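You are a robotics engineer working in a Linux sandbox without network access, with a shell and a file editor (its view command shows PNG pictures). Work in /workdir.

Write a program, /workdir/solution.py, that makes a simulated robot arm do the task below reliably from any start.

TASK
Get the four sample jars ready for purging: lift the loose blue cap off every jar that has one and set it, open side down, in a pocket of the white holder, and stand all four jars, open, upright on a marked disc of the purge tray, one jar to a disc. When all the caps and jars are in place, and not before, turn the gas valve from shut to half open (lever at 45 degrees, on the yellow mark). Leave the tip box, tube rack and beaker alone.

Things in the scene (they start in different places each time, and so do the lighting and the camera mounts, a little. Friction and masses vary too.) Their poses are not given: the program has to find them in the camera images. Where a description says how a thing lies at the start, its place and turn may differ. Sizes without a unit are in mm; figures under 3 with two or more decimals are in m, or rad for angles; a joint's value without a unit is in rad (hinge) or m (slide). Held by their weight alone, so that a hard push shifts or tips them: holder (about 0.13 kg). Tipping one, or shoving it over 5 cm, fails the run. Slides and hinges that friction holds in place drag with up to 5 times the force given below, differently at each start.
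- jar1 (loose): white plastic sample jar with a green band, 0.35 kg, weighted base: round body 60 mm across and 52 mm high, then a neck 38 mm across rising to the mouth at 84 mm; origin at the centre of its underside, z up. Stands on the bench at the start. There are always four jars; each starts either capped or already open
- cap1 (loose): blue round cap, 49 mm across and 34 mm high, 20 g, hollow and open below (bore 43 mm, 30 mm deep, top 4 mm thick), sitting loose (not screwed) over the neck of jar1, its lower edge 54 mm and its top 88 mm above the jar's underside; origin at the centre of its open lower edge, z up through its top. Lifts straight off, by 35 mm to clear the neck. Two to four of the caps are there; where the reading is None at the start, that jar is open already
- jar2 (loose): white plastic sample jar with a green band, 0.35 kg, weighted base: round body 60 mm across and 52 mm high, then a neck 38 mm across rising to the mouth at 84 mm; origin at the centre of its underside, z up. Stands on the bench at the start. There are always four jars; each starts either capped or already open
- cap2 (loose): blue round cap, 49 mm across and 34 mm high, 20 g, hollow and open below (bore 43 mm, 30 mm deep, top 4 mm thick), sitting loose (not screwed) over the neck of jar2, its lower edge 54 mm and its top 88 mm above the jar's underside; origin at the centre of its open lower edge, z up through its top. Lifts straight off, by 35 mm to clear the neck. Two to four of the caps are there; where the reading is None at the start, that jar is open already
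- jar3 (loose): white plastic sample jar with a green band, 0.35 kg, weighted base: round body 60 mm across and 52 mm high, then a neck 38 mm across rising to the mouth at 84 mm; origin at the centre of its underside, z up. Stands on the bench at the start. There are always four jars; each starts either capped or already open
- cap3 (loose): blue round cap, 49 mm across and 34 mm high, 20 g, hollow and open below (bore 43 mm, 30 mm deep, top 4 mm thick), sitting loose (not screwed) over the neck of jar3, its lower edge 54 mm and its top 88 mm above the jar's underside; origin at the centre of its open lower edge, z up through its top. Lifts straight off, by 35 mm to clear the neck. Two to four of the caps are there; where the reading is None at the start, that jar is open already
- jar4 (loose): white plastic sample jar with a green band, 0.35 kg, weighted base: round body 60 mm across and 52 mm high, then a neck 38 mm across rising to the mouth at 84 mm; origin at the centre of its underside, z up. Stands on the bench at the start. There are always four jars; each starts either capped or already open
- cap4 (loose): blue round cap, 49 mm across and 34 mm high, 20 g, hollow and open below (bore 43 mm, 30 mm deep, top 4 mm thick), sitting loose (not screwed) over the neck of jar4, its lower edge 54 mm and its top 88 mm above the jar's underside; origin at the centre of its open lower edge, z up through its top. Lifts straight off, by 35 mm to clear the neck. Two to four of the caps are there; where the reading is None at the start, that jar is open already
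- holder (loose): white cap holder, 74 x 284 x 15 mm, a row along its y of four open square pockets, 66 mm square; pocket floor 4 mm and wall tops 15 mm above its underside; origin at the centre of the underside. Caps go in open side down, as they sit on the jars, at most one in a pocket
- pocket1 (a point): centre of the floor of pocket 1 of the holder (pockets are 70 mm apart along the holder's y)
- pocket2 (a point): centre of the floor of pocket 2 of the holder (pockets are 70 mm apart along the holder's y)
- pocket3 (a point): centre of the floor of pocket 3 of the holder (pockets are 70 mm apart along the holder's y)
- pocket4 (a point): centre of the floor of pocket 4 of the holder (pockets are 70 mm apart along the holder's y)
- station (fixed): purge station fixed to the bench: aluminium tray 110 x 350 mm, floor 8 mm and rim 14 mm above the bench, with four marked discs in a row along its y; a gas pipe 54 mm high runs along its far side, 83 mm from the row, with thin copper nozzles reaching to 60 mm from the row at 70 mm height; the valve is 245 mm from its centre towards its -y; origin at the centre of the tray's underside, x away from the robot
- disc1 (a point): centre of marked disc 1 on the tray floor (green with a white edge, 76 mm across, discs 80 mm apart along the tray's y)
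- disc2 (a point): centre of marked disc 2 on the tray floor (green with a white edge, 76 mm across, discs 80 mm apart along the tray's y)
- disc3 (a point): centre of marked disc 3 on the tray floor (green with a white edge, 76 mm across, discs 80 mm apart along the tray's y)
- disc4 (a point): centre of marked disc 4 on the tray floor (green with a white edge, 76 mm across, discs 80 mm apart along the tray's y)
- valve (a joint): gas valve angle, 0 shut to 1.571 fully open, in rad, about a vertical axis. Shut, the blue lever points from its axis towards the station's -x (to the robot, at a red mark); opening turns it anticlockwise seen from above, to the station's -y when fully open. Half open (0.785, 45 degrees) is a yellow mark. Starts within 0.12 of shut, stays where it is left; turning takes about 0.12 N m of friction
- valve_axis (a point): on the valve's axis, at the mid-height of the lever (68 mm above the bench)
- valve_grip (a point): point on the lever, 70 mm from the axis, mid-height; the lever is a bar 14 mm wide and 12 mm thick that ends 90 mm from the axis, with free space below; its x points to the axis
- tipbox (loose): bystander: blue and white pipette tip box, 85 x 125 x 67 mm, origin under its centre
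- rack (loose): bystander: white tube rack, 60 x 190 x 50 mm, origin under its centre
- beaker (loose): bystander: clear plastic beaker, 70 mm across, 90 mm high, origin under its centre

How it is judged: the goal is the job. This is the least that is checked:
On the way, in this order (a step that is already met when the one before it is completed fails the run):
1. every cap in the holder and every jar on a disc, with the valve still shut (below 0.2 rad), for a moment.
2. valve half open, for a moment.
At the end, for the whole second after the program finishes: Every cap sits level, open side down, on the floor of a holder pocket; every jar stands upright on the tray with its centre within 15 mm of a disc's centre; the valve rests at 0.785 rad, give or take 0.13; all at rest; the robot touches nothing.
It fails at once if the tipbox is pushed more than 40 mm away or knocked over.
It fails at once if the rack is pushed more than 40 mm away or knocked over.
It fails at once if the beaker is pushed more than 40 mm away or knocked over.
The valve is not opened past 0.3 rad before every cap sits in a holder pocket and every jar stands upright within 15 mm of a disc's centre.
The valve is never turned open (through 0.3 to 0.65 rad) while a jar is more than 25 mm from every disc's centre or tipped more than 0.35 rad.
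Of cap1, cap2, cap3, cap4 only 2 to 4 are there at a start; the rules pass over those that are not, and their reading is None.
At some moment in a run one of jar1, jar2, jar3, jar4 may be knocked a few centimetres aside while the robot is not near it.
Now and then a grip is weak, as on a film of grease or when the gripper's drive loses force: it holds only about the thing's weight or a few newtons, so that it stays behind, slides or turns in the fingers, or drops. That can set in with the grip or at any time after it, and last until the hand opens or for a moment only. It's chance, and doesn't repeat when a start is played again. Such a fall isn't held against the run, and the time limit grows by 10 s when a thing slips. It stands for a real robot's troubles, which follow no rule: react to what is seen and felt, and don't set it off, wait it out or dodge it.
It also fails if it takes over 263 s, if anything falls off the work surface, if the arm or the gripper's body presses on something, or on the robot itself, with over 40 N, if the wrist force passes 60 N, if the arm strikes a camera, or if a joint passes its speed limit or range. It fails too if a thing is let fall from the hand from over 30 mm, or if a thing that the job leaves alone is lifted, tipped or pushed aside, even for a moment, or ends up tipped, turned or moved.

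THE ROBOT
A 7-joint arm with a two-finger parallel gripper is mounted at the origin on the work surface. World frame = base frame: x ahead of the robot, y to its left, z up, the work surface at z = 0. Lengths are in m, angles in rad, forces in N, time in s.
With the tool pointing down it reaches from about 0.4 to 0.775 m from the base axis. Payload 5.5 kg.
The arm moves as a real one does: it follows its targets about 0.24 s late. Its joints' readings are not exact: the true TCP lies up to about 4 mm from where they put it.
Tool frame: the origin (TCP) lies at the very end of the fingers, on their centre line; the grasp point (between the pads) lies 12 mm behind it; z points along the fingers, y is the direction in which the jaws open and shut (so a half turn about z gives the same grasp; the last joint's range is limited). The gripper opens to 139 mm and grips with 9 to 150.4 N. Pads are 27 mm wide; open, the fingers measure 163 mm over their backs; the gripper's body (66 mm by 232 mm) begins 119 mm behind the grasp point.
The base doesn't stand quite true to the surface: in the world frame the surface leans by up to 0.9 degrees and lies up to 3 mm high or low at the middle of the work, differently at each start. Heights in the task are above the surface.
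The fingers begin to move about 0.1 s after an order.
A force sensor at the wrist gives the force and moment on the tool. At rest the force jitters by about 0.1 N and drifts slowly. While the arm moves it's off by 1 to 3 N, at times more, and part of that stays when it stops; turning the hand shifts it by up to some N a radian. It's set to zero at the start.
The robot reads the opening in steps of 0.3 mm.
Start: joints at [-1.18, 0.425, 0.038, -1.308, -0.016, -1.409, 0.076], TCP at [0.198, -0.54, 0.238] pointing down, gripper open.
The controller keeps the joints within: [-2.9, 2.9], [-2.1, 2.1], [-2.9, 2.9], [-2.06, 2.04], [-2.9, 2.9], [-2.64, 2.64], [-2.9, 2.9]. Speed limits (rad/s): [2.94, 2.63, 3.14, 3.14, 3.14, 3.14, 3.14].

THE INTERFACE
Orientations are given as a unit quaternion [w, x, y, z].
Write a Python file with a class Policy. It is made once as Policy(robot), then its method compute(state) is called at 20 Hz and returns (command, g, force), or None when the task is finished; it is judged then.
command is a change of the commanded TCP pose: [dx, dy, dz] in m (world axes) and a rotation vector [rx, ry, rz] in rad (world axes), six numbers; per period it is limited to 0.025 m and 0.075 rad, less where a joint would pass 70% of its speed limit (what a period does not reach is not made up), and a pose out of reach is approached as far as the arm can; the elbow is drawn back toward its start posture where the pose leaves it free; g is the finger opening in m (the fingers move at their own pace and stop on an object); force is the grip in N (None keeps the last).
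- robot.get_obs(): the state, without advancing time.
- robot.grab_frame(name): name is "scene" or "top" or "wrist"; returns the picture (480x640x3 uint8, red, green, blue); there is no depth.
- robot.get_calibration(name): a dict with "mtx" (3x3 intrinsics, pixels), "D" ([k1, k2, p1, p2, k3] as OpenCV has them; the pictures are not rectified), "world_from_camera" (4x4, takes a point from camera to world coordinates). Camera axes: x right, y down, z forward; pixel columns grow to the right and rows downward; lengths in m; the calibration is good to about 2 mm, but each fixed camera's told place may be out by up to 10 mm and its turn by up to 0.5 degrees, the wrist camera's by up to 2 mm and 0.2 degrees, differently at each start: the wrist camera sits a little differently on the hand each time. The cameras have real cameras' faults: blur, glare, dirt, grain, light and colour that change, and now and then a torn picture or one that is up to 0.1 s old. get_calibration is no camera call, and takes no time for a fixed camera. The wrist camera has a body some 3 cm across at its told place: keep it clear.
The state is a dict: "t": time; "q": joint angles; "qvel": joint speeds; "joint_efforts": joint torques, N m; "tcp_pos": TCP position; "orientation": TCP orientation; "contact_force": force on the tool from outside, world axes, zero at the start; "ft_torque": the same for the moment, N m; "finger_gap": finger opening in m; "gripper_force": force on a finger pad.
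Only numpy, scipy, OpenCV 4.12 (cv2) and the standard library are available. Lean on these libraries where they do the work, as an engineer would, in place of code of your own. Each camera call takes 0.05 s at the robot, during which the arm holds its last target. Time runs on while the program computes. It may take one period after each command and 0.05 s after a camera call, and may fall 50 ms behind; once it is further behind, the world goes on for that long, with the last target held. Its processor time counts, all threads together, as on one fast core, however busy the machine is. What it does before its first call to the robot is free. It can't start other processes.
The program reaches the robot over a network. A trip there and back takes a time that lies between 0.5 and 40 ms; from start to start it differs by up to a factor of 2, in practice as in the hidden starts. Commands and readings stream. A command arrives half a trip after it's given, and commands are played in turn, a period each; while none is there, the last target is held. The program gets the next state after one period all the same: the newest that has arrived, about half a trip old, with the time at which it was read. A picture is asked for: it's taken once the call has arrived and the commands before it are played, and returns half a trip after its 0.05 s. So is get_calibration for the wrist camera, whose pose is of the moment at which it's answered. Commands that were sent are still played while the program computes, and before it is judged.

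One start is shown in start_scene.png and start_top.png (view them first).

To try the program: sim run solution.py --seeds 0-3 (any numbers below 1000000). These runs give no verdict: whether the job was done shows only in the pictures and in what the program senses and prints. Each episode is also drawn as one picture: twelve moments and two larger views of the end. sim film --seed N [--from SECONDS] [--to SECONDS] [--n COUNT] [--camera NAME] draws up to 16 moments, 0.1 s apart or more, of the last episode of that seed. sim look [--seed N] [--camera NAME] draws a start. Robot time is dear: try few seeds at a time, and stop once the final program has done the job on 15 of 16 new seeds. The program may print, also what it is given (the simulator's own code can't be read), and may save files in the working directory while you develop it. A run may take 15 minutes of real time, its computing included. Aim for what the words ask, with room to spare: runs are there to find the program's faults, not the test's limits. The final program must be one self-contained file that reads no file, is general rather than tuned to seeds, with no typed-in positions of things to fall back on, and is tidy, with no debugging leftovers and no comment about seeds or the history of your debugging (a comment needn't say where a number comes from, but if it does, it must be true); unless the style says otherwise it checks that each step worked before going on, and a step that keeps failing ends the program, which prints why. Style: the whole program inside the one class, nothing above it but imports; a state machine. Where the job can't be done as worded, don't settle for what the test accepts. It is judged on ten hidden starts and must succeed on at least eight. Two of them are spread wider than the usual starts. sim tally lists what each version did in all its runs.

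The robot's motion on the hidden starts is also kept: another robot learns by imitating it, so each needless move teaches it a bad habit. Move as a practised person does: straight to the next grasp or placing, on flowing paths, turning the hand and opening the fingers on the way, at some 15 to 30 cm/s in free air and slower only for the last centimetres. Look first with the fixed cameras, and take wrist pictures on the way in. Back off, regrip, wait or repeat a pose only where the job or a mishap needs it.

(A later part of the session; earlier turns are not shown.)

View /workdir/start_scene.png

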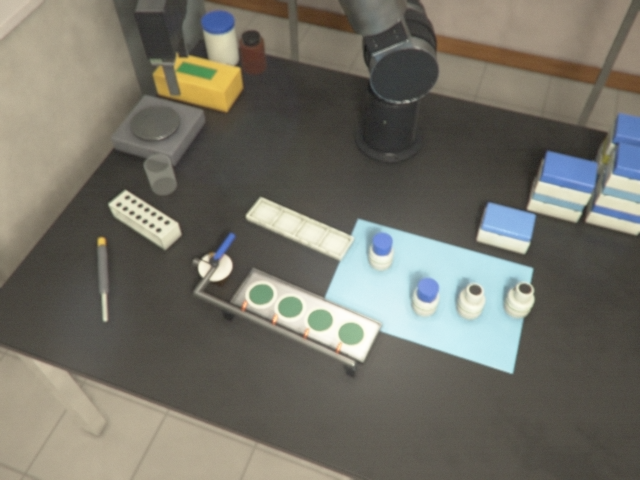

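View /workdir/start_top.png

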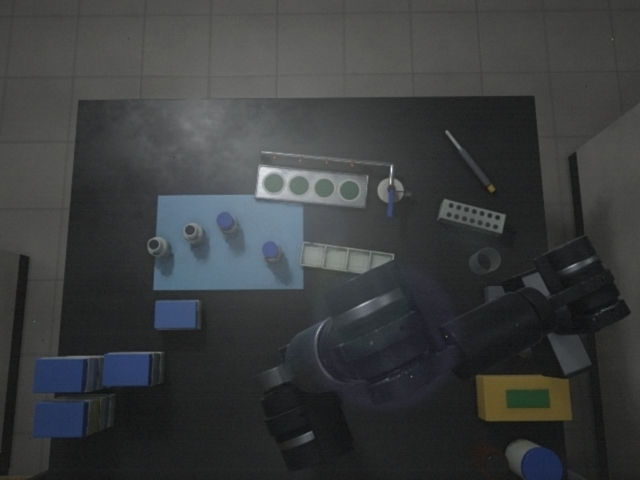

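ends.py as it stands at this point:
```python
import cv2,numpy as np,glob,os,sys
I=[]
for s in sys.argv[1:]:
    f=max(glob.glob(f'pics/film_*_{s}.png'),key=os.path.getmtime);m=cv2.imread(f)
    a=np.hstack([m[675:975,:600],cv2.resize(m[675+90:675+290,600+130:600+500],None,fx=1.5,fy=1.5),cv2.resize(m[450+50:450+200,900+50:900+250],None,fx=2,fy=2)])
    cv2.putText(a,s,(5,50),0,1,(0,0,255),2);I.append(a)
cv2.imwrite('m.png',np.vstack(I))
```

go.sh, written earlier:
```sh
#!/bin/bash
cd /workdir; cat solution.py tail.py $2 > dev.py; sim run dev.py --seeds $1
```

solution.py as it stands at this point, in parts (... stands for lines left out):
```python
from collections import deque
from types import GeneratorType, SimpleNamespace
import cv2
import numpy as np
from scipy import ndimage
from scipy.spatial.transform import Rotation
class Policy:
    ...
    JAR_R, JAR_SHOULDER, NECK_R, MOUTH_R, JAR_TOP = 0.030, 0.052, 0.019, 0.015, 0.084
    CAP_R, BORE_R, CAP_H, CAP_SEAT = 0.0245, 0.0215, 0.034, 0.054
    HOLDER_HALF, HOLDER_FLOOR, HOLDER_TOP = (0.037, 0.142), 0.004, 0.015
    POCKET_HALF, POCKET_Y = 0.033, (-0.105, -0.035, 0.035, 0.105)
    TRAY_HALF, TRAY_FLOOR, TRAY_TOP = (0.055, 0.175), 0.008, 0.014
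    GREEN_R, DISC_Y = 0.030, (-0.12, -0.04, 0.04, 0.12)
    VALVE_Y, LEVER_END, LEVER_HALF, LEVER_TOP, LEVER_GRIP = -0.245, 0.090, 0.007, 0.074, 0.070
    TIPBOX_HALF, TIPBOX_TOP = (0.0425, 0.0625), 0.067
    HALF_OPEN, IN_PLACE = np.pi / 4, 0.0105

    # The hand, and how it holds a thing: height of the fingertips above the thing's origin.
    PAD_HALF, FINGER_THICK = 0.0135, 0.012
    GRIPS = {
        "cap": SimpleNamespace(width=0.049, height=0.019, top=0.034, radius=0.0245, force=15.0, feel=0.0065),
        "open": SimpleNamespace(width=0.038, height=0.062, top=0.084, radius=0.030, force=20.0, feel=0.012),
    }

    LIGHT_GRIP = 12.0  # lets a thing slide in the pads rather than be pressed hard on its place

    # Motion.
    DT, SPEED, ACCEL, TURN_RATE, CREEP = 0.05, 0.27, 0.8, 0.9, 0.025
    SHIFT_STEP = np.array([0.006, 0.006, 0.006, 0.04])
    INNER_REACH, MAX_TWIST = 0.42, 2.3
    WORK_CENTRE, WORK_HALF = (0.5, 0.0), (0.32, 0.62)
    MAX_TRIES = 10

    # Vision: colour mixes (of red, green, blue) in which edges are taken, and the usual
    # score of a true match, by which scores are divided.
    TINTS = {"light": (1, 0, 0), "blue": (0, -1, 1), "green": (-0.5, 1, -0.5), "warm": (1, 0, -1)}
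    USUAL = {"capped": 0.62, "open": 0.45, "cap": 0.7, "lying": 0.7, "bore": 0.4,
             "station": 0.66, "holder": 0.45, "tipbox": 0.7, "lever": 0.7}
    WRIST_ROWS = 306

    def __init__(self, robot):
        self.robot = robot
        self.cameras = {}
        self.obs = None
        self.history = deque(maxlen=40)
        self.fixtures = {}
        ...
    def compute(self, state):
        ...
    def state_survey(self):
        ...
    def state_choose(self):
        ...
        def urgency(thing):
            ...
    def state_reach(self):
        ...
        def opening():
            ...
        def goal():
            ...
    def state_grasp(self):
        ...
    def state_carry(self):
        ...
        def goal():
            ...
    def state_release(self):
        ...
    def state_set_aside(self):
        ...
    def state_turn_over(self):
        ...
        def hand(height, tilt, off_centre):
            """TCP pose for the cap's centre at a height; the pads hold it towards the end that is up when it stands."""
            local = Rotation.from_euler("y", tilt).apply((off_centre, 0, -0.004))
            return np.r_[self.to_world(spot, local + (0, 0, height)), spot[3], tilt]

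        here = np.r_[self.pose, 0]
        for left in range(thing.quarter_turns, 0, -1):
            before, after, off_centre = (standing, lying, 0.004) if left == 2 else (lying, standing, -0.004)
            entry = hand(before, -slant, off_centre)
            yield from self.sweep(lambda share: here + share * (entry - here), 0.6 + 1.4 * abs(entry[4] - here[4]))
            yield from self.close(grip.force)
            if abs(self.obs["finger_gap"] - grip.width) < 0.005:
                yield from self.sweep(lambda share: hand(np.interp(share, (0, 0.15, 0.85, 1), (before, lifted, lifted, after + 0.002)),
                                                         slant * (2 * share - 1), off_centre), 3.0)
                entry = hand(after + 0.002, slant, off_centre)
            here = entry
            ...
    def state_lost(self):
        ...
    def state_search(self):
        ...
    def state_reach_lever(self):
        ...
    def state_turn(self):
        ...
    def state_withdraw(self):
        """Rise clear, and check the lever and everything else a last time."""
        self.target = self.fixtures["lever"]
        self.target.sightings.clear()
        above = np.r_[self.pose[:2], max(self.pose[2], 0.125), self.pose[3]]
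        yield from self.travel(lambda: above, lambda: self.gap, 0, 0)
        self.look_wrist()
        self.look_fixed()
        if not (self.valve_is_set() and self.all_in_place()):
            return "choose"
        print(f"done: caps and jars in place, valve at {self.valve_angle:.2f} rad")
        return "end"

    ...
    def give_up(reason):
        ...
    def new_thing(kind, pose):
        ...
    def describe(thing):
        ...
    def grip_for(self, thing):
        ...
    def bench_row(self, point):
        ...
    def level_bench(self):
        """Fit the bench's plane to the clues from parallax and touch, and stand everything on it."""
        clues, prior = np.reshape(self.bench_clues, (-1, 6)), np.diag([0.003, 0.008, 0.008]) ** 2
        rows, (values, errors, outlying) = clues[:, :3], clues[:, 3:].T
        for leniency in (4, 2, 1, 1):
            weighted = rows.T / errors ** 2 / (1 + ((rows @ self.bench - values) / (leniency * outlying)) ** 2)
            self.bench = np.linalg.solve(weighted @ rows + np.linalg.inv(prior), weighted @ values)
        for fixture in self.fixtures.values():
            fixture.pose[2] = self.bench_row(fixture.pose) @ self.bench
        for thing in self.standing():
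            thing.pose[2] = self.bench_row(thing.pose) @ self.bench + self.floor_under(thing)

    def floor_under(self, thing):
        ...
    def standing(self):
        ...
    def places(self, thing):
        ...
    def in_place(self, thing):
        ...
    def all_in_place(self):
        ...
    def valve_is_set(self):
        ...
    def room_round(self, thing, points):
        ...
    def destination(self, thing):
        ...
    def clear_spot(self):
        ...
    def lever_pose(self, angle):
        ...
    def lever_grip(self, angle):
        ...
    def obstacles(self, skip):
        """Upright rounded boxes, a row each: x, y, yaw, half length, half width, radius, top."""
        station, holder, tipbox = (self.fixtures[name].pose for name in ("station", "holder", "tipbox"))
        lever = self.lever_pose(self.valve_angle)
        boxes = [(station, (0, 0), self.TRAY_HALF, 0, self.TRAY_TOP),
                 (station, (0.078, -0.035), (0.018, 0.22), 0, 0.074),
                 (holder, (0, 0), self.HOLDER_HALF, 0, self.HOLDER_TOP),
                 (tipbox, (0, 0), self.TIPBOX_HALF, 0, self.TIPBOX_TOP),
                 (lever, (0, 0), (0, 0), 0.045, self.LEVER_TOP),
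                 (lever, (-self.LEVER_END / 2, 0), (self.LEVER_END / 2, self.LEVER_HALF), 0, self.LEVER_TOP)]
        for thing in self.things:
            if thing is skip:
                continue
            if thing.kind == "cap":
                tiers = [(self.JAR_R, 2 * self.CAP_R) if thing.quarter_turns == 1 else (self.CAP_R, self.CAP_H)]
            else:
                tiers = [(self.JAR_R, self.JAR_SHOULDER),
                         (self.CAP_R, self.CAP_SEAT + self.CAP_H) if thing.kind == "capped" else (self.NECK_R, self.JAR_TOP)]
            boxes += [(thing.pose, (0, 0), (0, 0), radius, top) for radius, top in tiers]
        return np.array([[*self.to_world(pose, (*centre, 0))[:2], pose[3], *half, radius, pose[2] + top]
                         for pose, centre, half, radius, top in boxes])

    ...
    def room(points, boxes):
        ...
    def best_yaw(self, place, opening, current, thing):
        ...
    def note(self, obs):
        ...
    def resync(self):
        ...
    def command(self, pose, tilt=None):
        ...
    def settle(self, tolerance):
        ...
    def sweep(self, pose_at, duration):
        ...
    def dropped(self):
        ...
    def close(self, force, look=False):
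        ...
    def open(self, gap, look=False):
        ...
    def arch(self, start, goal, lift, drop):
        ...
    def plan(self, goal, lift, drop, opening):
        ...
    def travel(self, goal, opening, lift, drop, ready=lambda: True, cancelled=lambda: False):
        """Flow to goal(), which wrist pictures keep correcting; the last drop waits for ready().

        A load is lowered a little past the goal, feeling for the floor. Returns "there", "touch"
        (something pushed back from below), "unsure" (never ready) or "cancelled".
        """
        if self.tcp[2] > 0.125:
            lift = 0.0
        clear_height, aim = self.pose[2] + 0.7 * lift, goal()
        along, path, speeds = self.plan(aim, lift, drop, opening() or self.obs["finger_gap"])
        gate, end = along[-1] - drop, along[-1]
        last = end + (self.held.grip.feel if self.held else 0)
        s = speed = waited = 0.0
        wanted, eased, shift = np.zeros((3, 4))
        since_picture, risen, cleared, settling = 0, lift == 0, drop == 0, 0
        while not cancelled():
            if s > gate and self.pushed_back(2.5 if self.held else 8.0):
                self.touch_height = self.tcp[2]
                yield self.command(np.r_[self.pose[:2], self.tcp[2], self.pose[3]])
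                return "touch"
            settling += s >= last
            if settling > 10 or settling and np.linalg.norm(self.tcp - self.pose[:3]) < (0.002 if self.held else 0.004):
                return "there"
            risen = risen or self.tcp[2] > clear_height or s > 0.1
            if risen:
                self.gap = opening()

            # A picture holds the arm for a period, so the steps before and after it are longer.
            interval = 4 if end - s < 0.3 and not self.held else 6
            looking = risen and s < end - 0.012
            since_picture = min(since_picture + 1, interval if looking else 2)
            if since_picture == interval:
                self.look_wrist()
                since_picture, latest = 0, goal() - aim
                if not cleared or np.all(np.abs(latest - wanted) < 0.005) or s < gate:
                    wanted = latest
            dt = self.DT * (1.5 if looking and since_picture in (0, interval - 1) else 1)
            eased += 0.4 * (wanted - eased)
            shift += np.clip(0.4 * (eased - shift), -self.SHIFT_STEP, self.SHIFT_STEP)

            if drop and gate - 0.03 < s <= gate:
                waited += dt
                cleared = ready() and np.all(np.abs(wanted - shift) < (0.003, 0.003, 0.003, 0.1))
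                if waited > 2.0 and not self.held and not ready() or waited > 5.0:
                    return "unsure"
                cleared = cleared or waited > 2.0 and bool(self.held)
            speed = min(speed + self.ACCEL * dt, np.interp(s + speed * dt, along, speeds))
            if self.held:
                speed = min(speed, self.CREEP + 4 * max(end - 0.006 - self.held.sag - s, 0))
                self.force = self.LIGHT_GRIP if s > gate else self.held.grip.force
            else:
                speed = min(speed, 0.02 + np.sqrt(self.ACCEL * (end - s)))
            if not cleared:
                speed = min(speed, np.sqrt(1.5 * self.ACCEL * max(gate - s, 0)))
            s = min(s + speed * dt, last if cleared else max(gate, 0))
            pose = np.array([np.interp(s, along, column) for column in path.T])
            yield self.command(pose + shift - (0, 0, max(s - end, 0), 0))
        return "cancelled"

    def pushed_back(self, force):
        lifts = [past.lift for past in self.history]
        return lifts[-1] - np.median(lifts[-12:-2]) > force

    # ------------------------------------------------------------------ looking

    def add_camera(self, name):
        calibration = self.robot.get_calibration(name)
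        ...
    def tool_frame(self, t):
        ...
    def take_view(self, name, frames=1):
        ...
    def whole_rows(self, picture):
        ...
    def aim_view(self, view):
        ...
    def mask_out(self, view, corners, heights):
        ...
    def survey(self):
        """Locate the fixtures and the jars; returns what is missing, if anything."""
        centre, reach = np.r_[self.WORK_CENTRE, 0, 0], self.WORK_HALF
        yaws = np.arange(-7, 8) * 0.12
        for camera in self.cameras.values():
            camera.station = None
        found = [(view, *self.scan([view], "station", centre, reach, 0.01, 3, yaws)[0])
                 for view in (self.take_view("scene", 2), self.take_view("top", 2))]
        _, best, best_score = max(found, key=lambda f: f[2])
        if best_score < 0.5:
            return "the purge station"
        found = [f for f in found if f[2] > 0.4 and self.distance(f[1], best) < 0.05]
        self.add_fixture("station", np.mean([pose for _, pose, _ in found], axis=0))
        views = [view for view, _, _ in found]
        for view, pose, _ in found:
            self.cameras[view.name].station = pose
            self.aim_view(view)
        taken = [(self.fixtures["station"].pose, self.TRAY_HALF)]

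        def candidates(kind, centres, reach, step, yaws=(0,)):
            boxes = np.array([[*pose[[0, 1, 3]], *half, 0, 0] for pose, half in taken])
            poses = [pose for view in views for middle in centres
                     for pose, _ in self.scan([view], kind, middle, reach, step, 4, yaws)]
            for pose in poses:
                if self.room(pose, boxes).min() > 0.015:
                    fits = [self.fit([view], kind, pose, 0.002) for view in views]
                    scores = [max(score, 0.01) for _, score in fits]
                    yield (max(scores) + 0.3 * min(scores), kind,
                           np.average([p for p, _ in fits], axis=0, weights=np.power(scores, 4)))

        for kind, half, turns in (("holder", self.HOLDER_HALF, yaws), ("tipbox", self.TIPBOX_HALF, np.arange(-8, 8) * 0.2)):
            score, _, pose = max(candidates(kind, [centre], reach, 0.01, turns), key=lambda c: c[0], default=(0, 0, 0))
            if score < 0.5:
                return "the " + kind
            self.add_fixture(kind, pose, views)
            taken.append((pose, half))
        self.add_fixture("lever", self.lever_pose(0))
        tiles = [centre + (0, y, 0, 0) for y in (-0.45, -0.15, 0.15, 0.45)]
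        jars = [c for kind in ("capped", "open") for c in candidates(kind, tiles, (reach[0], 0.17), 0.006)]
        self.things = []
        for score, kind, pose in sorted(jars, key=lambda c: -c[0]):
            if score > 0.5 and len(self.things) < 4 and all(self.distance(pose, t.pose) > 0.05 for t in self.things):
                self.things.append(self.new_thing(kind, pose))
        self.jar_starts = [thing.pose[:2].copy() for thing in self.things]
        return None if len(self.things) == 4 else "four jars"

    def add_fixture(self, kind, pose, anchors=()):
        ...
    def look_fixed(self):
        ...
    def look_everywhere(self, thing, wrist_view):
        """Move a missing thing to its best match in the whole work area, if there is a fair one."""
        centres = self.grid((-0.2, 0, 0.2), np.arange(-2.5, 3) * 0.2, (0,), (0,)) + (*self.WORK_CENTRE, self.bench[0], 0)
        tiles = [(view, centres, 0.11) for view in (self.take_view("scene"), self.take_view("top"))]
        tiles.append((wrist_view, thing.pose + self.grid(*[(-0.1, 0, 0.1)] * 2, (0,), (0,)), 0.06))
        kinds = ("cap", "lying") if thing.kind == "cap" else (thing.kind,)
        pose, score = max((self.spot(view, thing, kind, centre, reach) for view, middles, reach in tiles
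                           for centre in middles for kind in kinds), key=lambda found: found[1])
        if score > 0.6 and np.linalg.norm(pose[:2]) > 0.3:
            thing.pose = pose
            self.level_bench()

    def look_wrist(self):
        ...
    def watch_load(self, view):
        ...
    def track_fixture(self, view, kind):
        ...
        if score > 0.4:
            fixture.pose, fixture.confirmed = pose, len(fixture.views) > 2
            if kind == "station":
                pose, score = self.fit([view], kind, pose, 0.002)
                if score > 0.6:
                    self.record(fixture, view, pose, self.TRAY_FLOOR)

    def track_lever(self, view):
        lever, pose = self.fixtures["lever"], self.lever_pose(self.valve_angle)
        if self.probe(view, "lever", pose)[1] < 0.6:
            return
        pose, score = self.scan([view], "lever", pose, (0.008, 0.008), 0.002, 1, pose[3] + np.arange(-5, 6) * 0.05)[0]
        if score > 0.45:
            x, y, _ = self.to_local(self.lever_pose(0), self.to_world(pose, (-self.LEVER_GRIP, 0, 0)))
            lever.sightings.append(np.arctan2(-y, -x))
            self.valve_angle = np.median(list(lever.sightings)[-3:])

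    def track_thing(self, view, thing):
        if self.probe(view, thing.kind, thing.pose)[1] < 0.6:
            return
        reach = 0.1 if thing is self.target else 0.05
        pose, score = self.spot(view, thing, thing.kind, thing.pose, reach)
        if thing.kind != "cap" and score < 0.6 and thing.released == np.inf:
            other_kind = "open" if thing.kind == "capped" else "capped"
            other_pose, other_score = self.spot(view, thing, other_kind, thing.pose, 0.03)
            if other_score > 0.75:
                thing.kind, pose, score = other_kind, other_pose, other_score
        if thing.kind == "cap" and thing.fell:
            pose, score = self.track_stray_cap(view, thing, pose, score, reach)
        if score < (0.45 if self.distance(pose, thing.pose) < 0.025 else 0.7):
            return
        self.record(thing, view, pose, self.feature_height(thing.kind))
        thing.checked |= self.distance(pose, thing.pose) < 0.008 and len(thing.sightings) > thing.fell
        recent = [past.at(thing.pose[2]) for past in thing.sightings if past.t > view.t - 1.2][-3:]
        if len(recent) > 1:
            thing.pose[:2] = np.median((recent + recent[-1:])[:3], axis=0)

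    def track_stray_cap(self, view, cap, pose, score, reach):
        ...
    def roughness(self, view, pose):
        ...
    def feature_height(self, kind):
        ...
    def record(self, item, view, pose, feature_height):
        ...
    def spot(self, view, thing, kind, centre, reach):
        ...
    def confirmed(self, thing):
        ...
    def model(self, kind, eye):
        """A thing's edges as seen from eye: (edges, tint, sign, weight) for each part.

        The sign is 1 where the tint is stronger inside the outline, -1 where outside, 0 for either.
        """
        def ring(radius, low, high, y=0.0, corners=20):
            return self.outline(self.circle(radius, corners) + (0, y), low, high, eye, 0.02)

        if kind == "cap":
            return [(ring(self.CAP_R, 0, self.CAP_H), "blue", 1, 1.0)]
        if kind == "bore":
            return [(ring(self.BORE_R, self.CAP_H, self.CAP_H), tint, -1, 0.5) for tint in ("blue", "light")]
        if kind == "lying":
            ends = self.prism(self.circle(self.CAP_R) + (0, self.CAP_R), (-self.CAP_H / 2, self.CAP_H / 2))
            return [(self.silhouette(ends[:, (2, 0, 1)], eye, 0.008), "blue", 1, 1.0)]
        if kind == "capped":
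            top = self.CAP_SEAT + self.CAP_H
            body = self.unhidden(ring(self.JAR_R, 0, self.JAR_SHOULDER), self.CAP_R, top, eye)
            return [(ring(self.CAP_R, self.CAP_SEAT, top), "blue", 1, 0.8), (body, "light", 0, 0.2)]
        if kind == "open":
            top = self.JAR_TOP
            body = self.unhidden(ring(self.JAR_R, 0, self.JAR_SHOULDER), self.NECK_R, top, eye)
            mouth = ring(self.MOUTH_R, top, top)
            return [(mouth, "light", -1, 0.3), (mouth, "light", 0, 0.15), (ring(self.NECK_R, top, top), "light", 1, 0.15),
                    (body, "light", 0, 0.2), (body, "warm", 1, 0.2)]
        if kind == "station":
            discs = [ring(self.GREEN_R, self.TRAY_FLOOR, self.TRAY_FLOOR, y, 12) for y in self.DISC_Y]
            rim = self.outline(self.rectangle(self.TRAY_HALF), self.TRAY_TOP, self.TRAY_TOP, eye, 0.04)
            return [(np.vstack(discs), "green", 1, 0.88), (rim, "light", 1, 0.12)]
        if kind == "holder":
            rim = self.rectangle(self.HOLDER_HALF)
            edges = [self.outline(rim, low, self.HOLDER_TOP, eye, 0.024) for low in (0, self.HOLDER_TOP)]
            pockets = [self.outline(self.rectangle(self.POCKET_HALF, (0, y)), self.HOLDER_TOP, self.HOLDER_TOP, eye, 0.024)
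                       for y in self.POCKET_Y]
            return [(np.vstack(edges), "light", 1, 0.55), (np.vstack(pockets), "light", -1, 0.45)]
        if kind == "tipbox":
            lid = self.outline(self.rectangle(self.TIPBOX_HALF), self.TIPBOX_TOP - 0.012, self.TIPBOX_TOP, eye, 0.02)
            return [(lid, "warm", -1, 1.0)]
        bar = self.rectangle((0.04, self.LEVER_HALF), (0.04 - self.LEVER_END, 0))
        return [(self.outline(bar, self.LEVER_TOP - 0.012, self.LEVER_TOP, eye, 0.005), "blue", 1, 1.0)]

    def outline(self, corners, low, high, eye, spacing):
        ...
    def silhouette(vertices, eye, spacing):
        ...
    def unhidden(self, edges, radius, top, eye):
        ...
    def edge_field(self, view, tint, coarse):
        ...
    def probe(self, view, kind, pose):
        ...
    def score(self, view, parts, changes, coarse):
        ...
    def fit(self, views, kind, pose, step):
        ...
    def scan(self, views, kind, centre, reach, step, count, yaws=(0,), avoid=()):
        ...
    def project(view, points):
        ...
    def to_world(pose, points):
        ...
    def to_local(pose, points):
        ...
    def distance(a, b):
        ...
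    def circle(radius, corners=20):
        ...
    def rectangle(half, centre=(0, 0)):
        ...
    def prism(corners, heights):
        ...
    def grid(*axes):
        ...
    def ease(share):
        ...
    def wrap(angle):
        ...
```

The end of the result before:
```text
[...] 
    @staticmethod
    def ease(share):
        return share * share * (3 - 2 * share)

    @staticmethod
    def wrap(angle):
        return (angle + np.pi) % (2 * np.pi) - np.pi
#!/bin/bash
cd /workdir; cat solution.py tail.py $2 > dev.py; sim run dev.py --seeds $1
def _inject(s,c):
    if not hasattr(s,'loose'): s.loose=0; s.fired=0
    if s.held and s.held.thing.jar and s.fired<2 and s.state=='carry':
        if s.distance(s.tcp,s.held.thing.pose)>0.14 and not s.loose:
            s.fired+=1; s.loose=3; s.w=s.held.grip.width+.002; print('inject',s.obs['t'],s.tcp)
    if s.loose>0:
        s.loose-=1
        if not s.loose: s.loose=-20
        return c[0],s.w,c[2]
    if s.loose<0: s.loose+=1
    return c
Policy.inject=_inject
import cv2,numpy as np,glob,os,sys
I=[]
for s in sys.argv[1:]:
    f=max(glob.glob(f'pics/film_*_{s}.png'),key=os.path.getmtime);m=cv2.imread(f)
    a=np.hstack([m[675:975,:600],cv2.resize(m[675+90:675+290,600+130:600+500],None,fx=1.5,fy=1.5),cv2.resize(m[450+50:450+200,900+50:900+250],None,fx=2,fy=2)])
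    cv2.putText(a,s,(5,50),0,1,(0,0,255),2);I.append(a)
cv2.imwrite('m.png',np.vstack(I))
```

```bash
cd /workdir && cp solution.py before_tidy.py && python3 - <<'E'
s=open('solution.py').read()
def r(a,b):
    global s
    assert s.count(a)==1,a
    s=s.replace(a,b)
r('''    # The hand, and how it holds a thing: height of the fingertips above the thing's origin.
''','''    # The hand, and how it holds a thing. Height (of the fingertips) and top are above the thing's
    # origin; feel is how far past the expected floor the thing may be lowered in search of it.
''')
r('''    }

    LIGHT_GRIP''','''    }
    LIGHT_GRIP''')
r('''    WRIST_ROWS = 306
''','''    WRIST_ROWS = 306  # the part of the wrist picture that is used, from its top
''')
r('''        """Fit the bench's plane to the clues from parallax and touch, and stand everything on it."""
''','''        """Fit the bench's plane to the clues from parallax and touch, and stand everything on it.

        A clue is a linear equation in self.bench: three factors, their measured sum, its error,
        and the misfit beyond which the clue counts as an outlier.
        """
''')
r('''                yield from self.sweep(lambda share: hand(np.interp(share, (0, 0.15, 0.85, 1), (before, lifted, lifted, after + 0.002)),
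                                                         slant * (2 * share - 1), off_centre), 3.0)
                entry = hand(after + 0.002, slant, off_centre)
''','''                profile = (0, 0.15, 0.85, 1), (before, lifted, lifted, after + 0.002)
                yield from self.sweep(
                    lambda share: hand(np.interp(share, *profile), slant * (2 * share - 1), off_centre), 3.0)
                entry = hand(after + 0.002, slant, off_centre)
''')
r('''            """TCP pose for the cap's centre at a height; the pads hold it towards the end that is up when it stands."""''',
'''            """TCP pose and tilt for the cap's centre at a height, with the pads off centre along the cap."""''')
r('''            else:
                tiers = [(self.JAR_R, self.JAR_SHOULDER),
                         (self.CAP_R, self.CAP_SEAT + self.CAP_H) if thing.kind == "capped" else (self.NECK_R, self.JAR_TOP)]
''','''            elif thing.kind == "capped":
                tiers = [(self.JAR_R, self.JAR_SHOULDER), (self.CAP_R, self.CAP_SEAT + self.CAP_H)]
            else:
                tiers = [(self.JAR_R, self.JAR_SHOULDER), (self.NECK_R, self.JAR_TOP)]
''')
r('''        for kind, half, turns in (("holder", self.HOLDER_HALF, yaws), ("tipbox", self.TIPBOX_HALF, np.arange(-8, 8) * 0.2)):
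''','''        any_yaw = np.arange(-8, 8) * 0.2
        for kind, half, turns in (("holder", self.HOLDER_HALF, yaws), ("tipbox", self.TIPBOX_HALF, any_yaw)):
''')
r('''        centres = self.grid((-0.2, 0, 0.2), np.arange(-2.5, 3) * 0.2, (0,), (0,)) + (*self.WORK_CENTRE, self.bench[0], 0)
''','''        centres = self.grid((-0.2, 0, 0.2), np.arange(-2.5, 3) * 0.2, (self.bench[0],), (0,))
        centres[:, :2] += self.WORK_CENTRE
''')
r('''            return [(mouth, "light", -1, 0.3), (mouth, "light", 0, 0.15), (ring(self.NECK_R, top, top), "light", 1, 0.15),
''','''            mouth, lip = ring(self.MOUTH_R, top, top), ring(self.NECK_R, top, top)
            return [(mouth, "light", -1, 0.3), (mouth, "light", 0, 0.15), (lip, "light", 1, 0.15),
''')
r('''            mouth = ring(self.MOUTH_R, top, top)
''','')
r('''            rim = self.rectangle(self.HOLDER_HALF)
            edges = [self.outline(rim, low, self.HOLDER_TOP, eye, 0.024) for low in (0, self.HOLDER_TOP)]
            pockets = [self.outline(self.rectangle(self.POCKET_HALF, (0, y)), self.HOLDER_TOP, self.HOLDER_TOP, eye, 0.024)
''','''            rim, top = self.rectangle(self.HOLDER_HALF), self.HOLDER_TOP
            edges = [self.outline(rim, low, top, eye, 0.024) for low in (0, top)]
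            pockets = [self.outline(self.rectangle(self.POCKET_HALF, (0, y)), top, top, eye, 0.024)
''')
r('''    def track_lever(self, view):
''','''    def track_lever(self, view):
        """Measure the valve's angle by where the lever's grip point is seen."""
''')
r('''    def track_thing(self, view, thing):
''','''    def track_thing(self, view, thing):
        """Update a jar or a cap from a wrist view; it is moved only on the word of two recent sightings."""
''')
r('''    def pushed_back(self, force):
''','''    def pushed_back(self, force):
        """Whether the upward force on the tool has just risen by more than this."""
''')
r('''        print(f"done: caps and jars in place, valve at {self.valve_angle:.2f} rad")
''','''        how = "seen" if self.target.sightings else "turned to, but not seen"
        print(f"done: caps and jars in place, valve {how} at {self.valve_angle:.2f} rad")
''')
r('"turned to, but not seen"','"left (not seen)"')
open('solution.py','w').write(s)
E
awk 'length>120{print FILENAME": "FNR": "length}' solution.py; python3 -m pyflakes solution.py 2>&1 | head; for c in $(grep -oE '\b[A-Z][A-Z_]+\b' solution.py | sort | uniq -c | awk '$1==1{print $2}'); do echo once $c; done; for f in $(grep -oP 'def \K\w+' solution.py); do [ $(grep -cw $f solution.py) -lt 2 ] && echo unused $f; done; ./go.sh 25 inj.py | tail -70
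```

```text
once BORDER_REPLICATE
once INTER_NEAREST
once TCP
unused __init__
unused compute
unused state_survey
unused state_choose
unused state_reach
unused state_grasp
unused state_carry
unused state_release
unused state_set_aside
unused state_turn_over
unused state_lost
unused state_search
unused state_reach_lever
unused state_turn
unused state_withdraw
seed 25: ran (122.47 s, 2.39 s of it while the program computed)
  peaks (forces smoothed over 0.04 s; joint_speed as a share of its limit): {'wrist_N': 23.97, 'joint_speed': 0.32}
  printed:
    224942_1763
    inject 6.225 [ 0.476 -0.076  0.116]
    the cap at [ 0.43 -0.16] slipped out of the fingers
    the jar at [0.54 0.05] slipped out of the fingers
    inject 25.6833 [0.408 0.173 0.13 ]
    the cap at [0.42 0.07] slipped out of the fingers
    turning over the cap at [0.44 0.39]
    turning over the cap at [0.49 0.38]
    turning over the cap at [0.49 0.38]
    done: caps and jars in place, valve seen at 0.75 rad
    reach@0.0 carry@4.9 search@6.6 reach@7.6 set_aside@10.2 reach@13.5 carry@16.3 search@16.8 reach@17.5 carry@18.7 reach@21.1 carry@24.4 search@26.1 reach@29.4 carry@32.0 reach@35.5 carry@38.7 reach@41.6 carry@44.6 reach@48.3 carry@51.9 reach@55.2 set_aside@57.6 turn_over@60.8 search@74.2 reach@74.3 carry@75.8 reach@79.5 set_aside@82.7 turn_over@84.6 search@92.0 reach@92.0 set_aside@93.6 turn_over@95.0 search@108.8 reach@108.9 carry@110.5 search@113.5 reach_lever@114.8 turn@118.2 withdraw@120.3 end@121.1
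seed 25 drawn, picture: /workdir/pics/film_61_25.png
1 run
```

View /workdir/pics/film_61_25.png

```bash
cd /workdir && sim run solution.py --seeds 100-103
```

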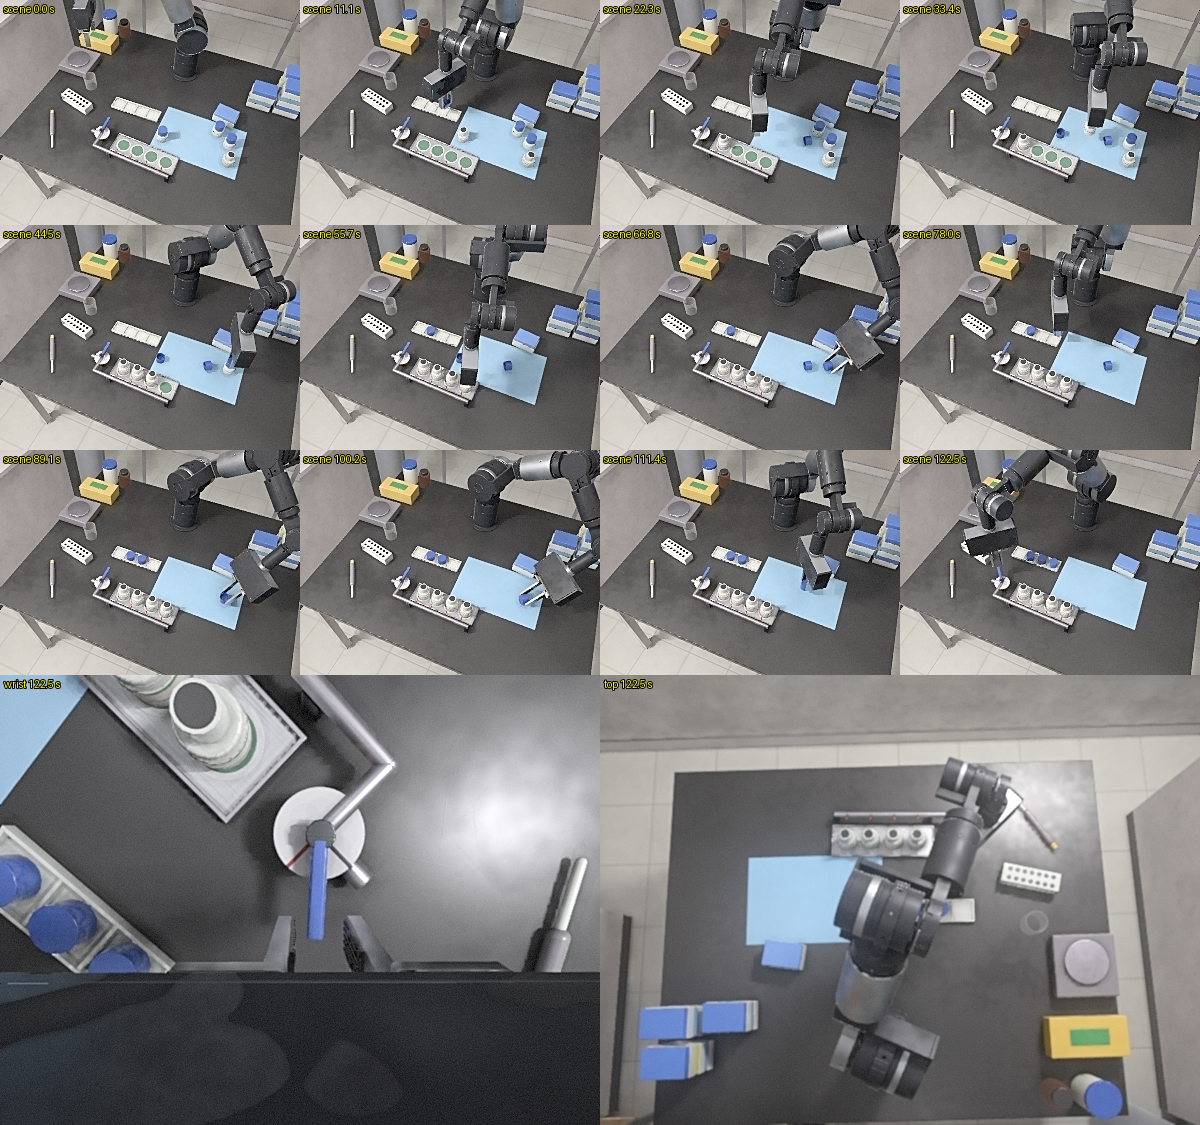

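```text
seed 100: ran (56.82 s, 0.89 s of it while the program computed)
  peaks (forces smoothed over 0.04 s; joint_speed as a share of its limit): {'wrist_N': 24.08, 'joint_speed': 0.29}
  printed:
    the cap at [0.55 0.45] slipped out of the fingers
    done: caps and jars in place, valve seen at 0.77 rad
seed 101: ran (60.1 s, 0.92 s of it while the program computed)
  peaks (forces smoothed over 0.04 s; joint_speed as a share of its limit): {'wrist_N': 22.19, 'joint_speed': 0.3}
  printed:
    done: caps and jars in place, valve seen at 0.77 rad
seed 102: ran (61.48 s, 0.91 s of it while the program computed)
  peaks (forces smoothed over 0.04 s; joint_speed as a share of its limit): {'wrist_N': 22.15, 'joint_speed': 0.29}
  printed:
    done: caps and jars in place, valve seen at 0.77 rad
seed 103: ran (47.63 s, 1.01 s of it while the program computed)
  peaks (forces smoothed over 0.04 s; joint_speed as a share of its limit): {'wrist_N': 25.59, 'joint_speed': 0.29}
  printed:
    done: caps and jars in place, valve seen at 0.76 rad
seed 100 drawn, picture: /workdir/pics/film_65_100.png
seed 101 drawn, picture: /workdir/pics/film_65_101.png
seed 102 drawn, picture: /workdir/pics/film_65_102.png
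seed 103 drawn, picture: /workdir/pics/film_65_103.png
4 run
```

```bash
cd /workdir && python3 ends.py 100 101 102 103
```

View /workdir/m.png

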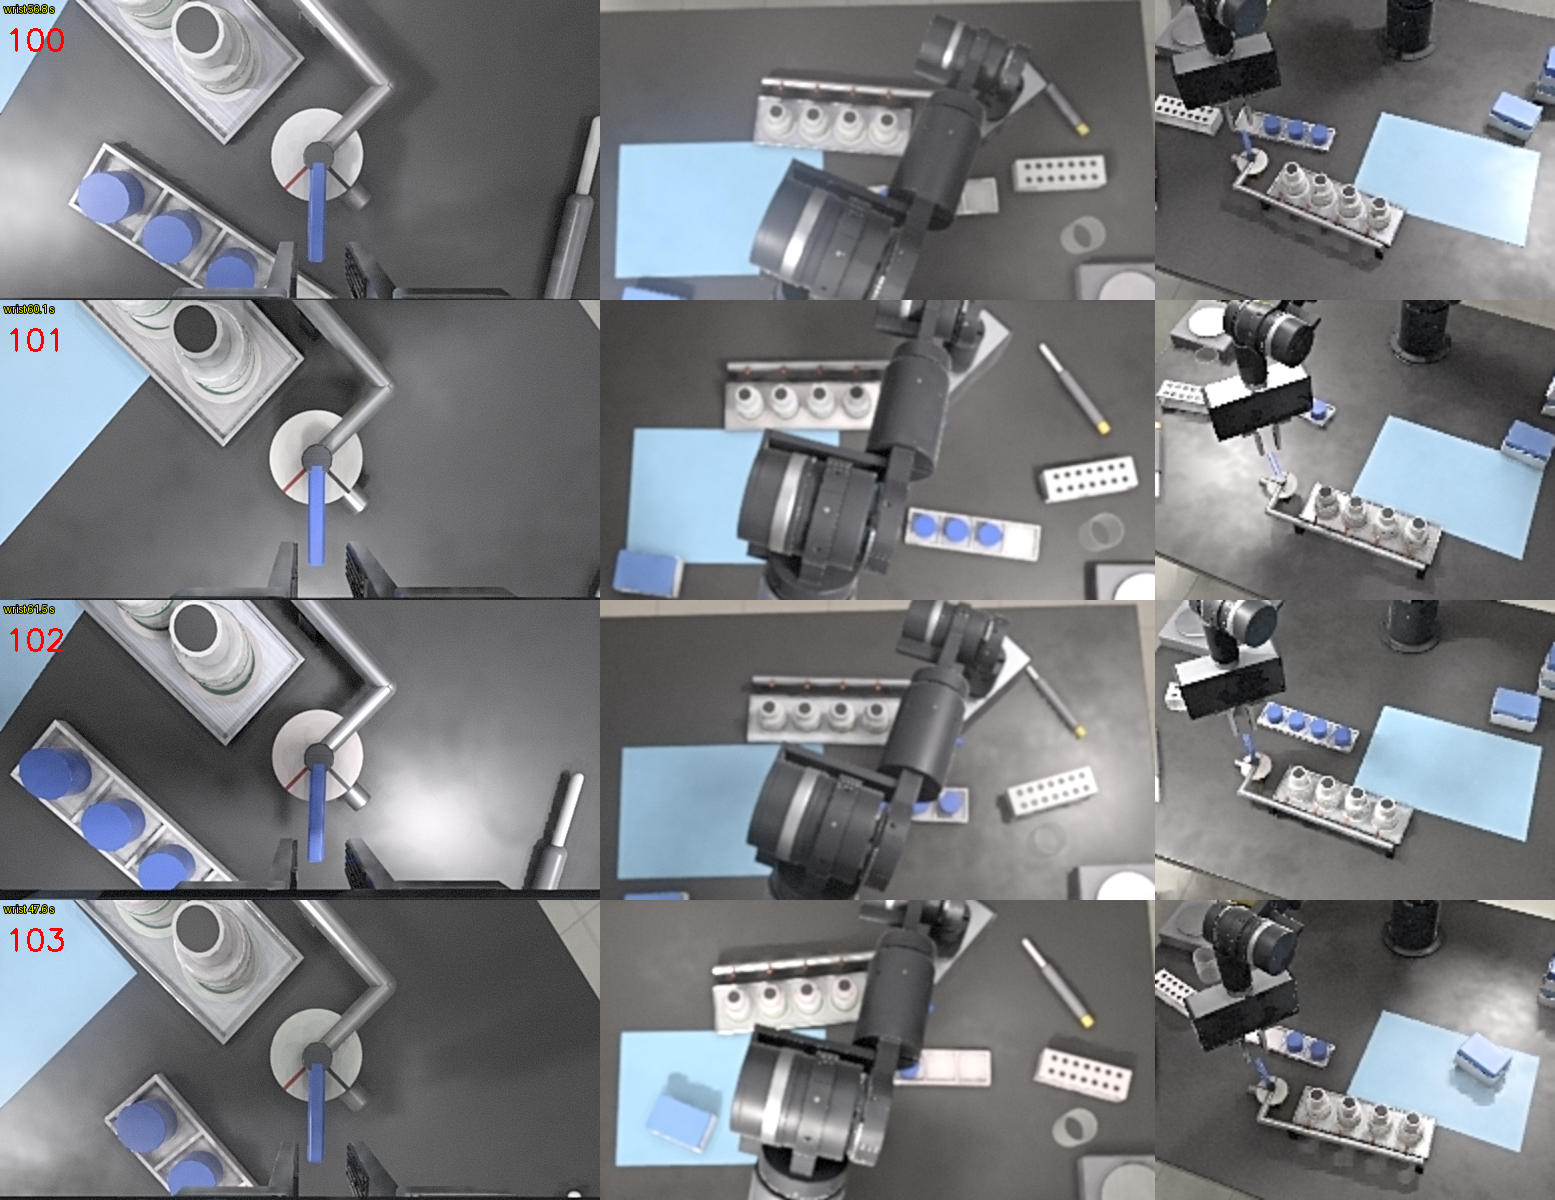

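```bash
cd /workdir && sim run solution.py --seeds 104-107 && python3 ends.py 104 105 106 107
```

View /workdir/m.png

```text
seed 104: ran (57.53 s, 1.12 s of it while the program computed)
  peaks (forces smoothed over 0.04 s; joint_speed as a share of its limit): {'wrist_N': 24.57, 'joint_speed': 0.28}
  printed:
    done: caps and jars in place, valve seen at 0.77 rad
seed 105: ran (62.26 s, 0.91 s of it while the program computed)
  peaks (forces smoothed over 0.04 s; joint_speed as a share of its limit): {'wrist_N': 22.54, 'joint_speed': 0.28}
  printed:
    done: caps and jars in place, valve seen at 0.78 rad
seed 106: ran (49.88 s, 1.12 s of it while the program computed)
  peaks (forces smoothed over 0.04 s; joint_speed as a share of its limit): {'wrist_N': 23.84, 'joint_speed': 0.39}
  printed:
    done: caps and jars in place, valve seen at 0.77 rad
seed 107: ran (59.68 s, 0.93 s of it while the program computed)
  peaks (forces smoothed over 0.04 s; joint_speed as a share of its limit): {'wrist_N': 24.27, 'joint_speed': 0.29}
  printed:
    done: caps and jars in place, valve seen at 0.76 rad
seed 104 drawn, picture: /workdir/pics/film_69_104.png
seed 105 drawn, picture: /workdir/pics/film_69_105.png
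seed 106 drawn, picture: /workdir/pics/film_69_106.png
seed 107 drawn, picture: /workdir/pics/film_69_107.png
4 run
```

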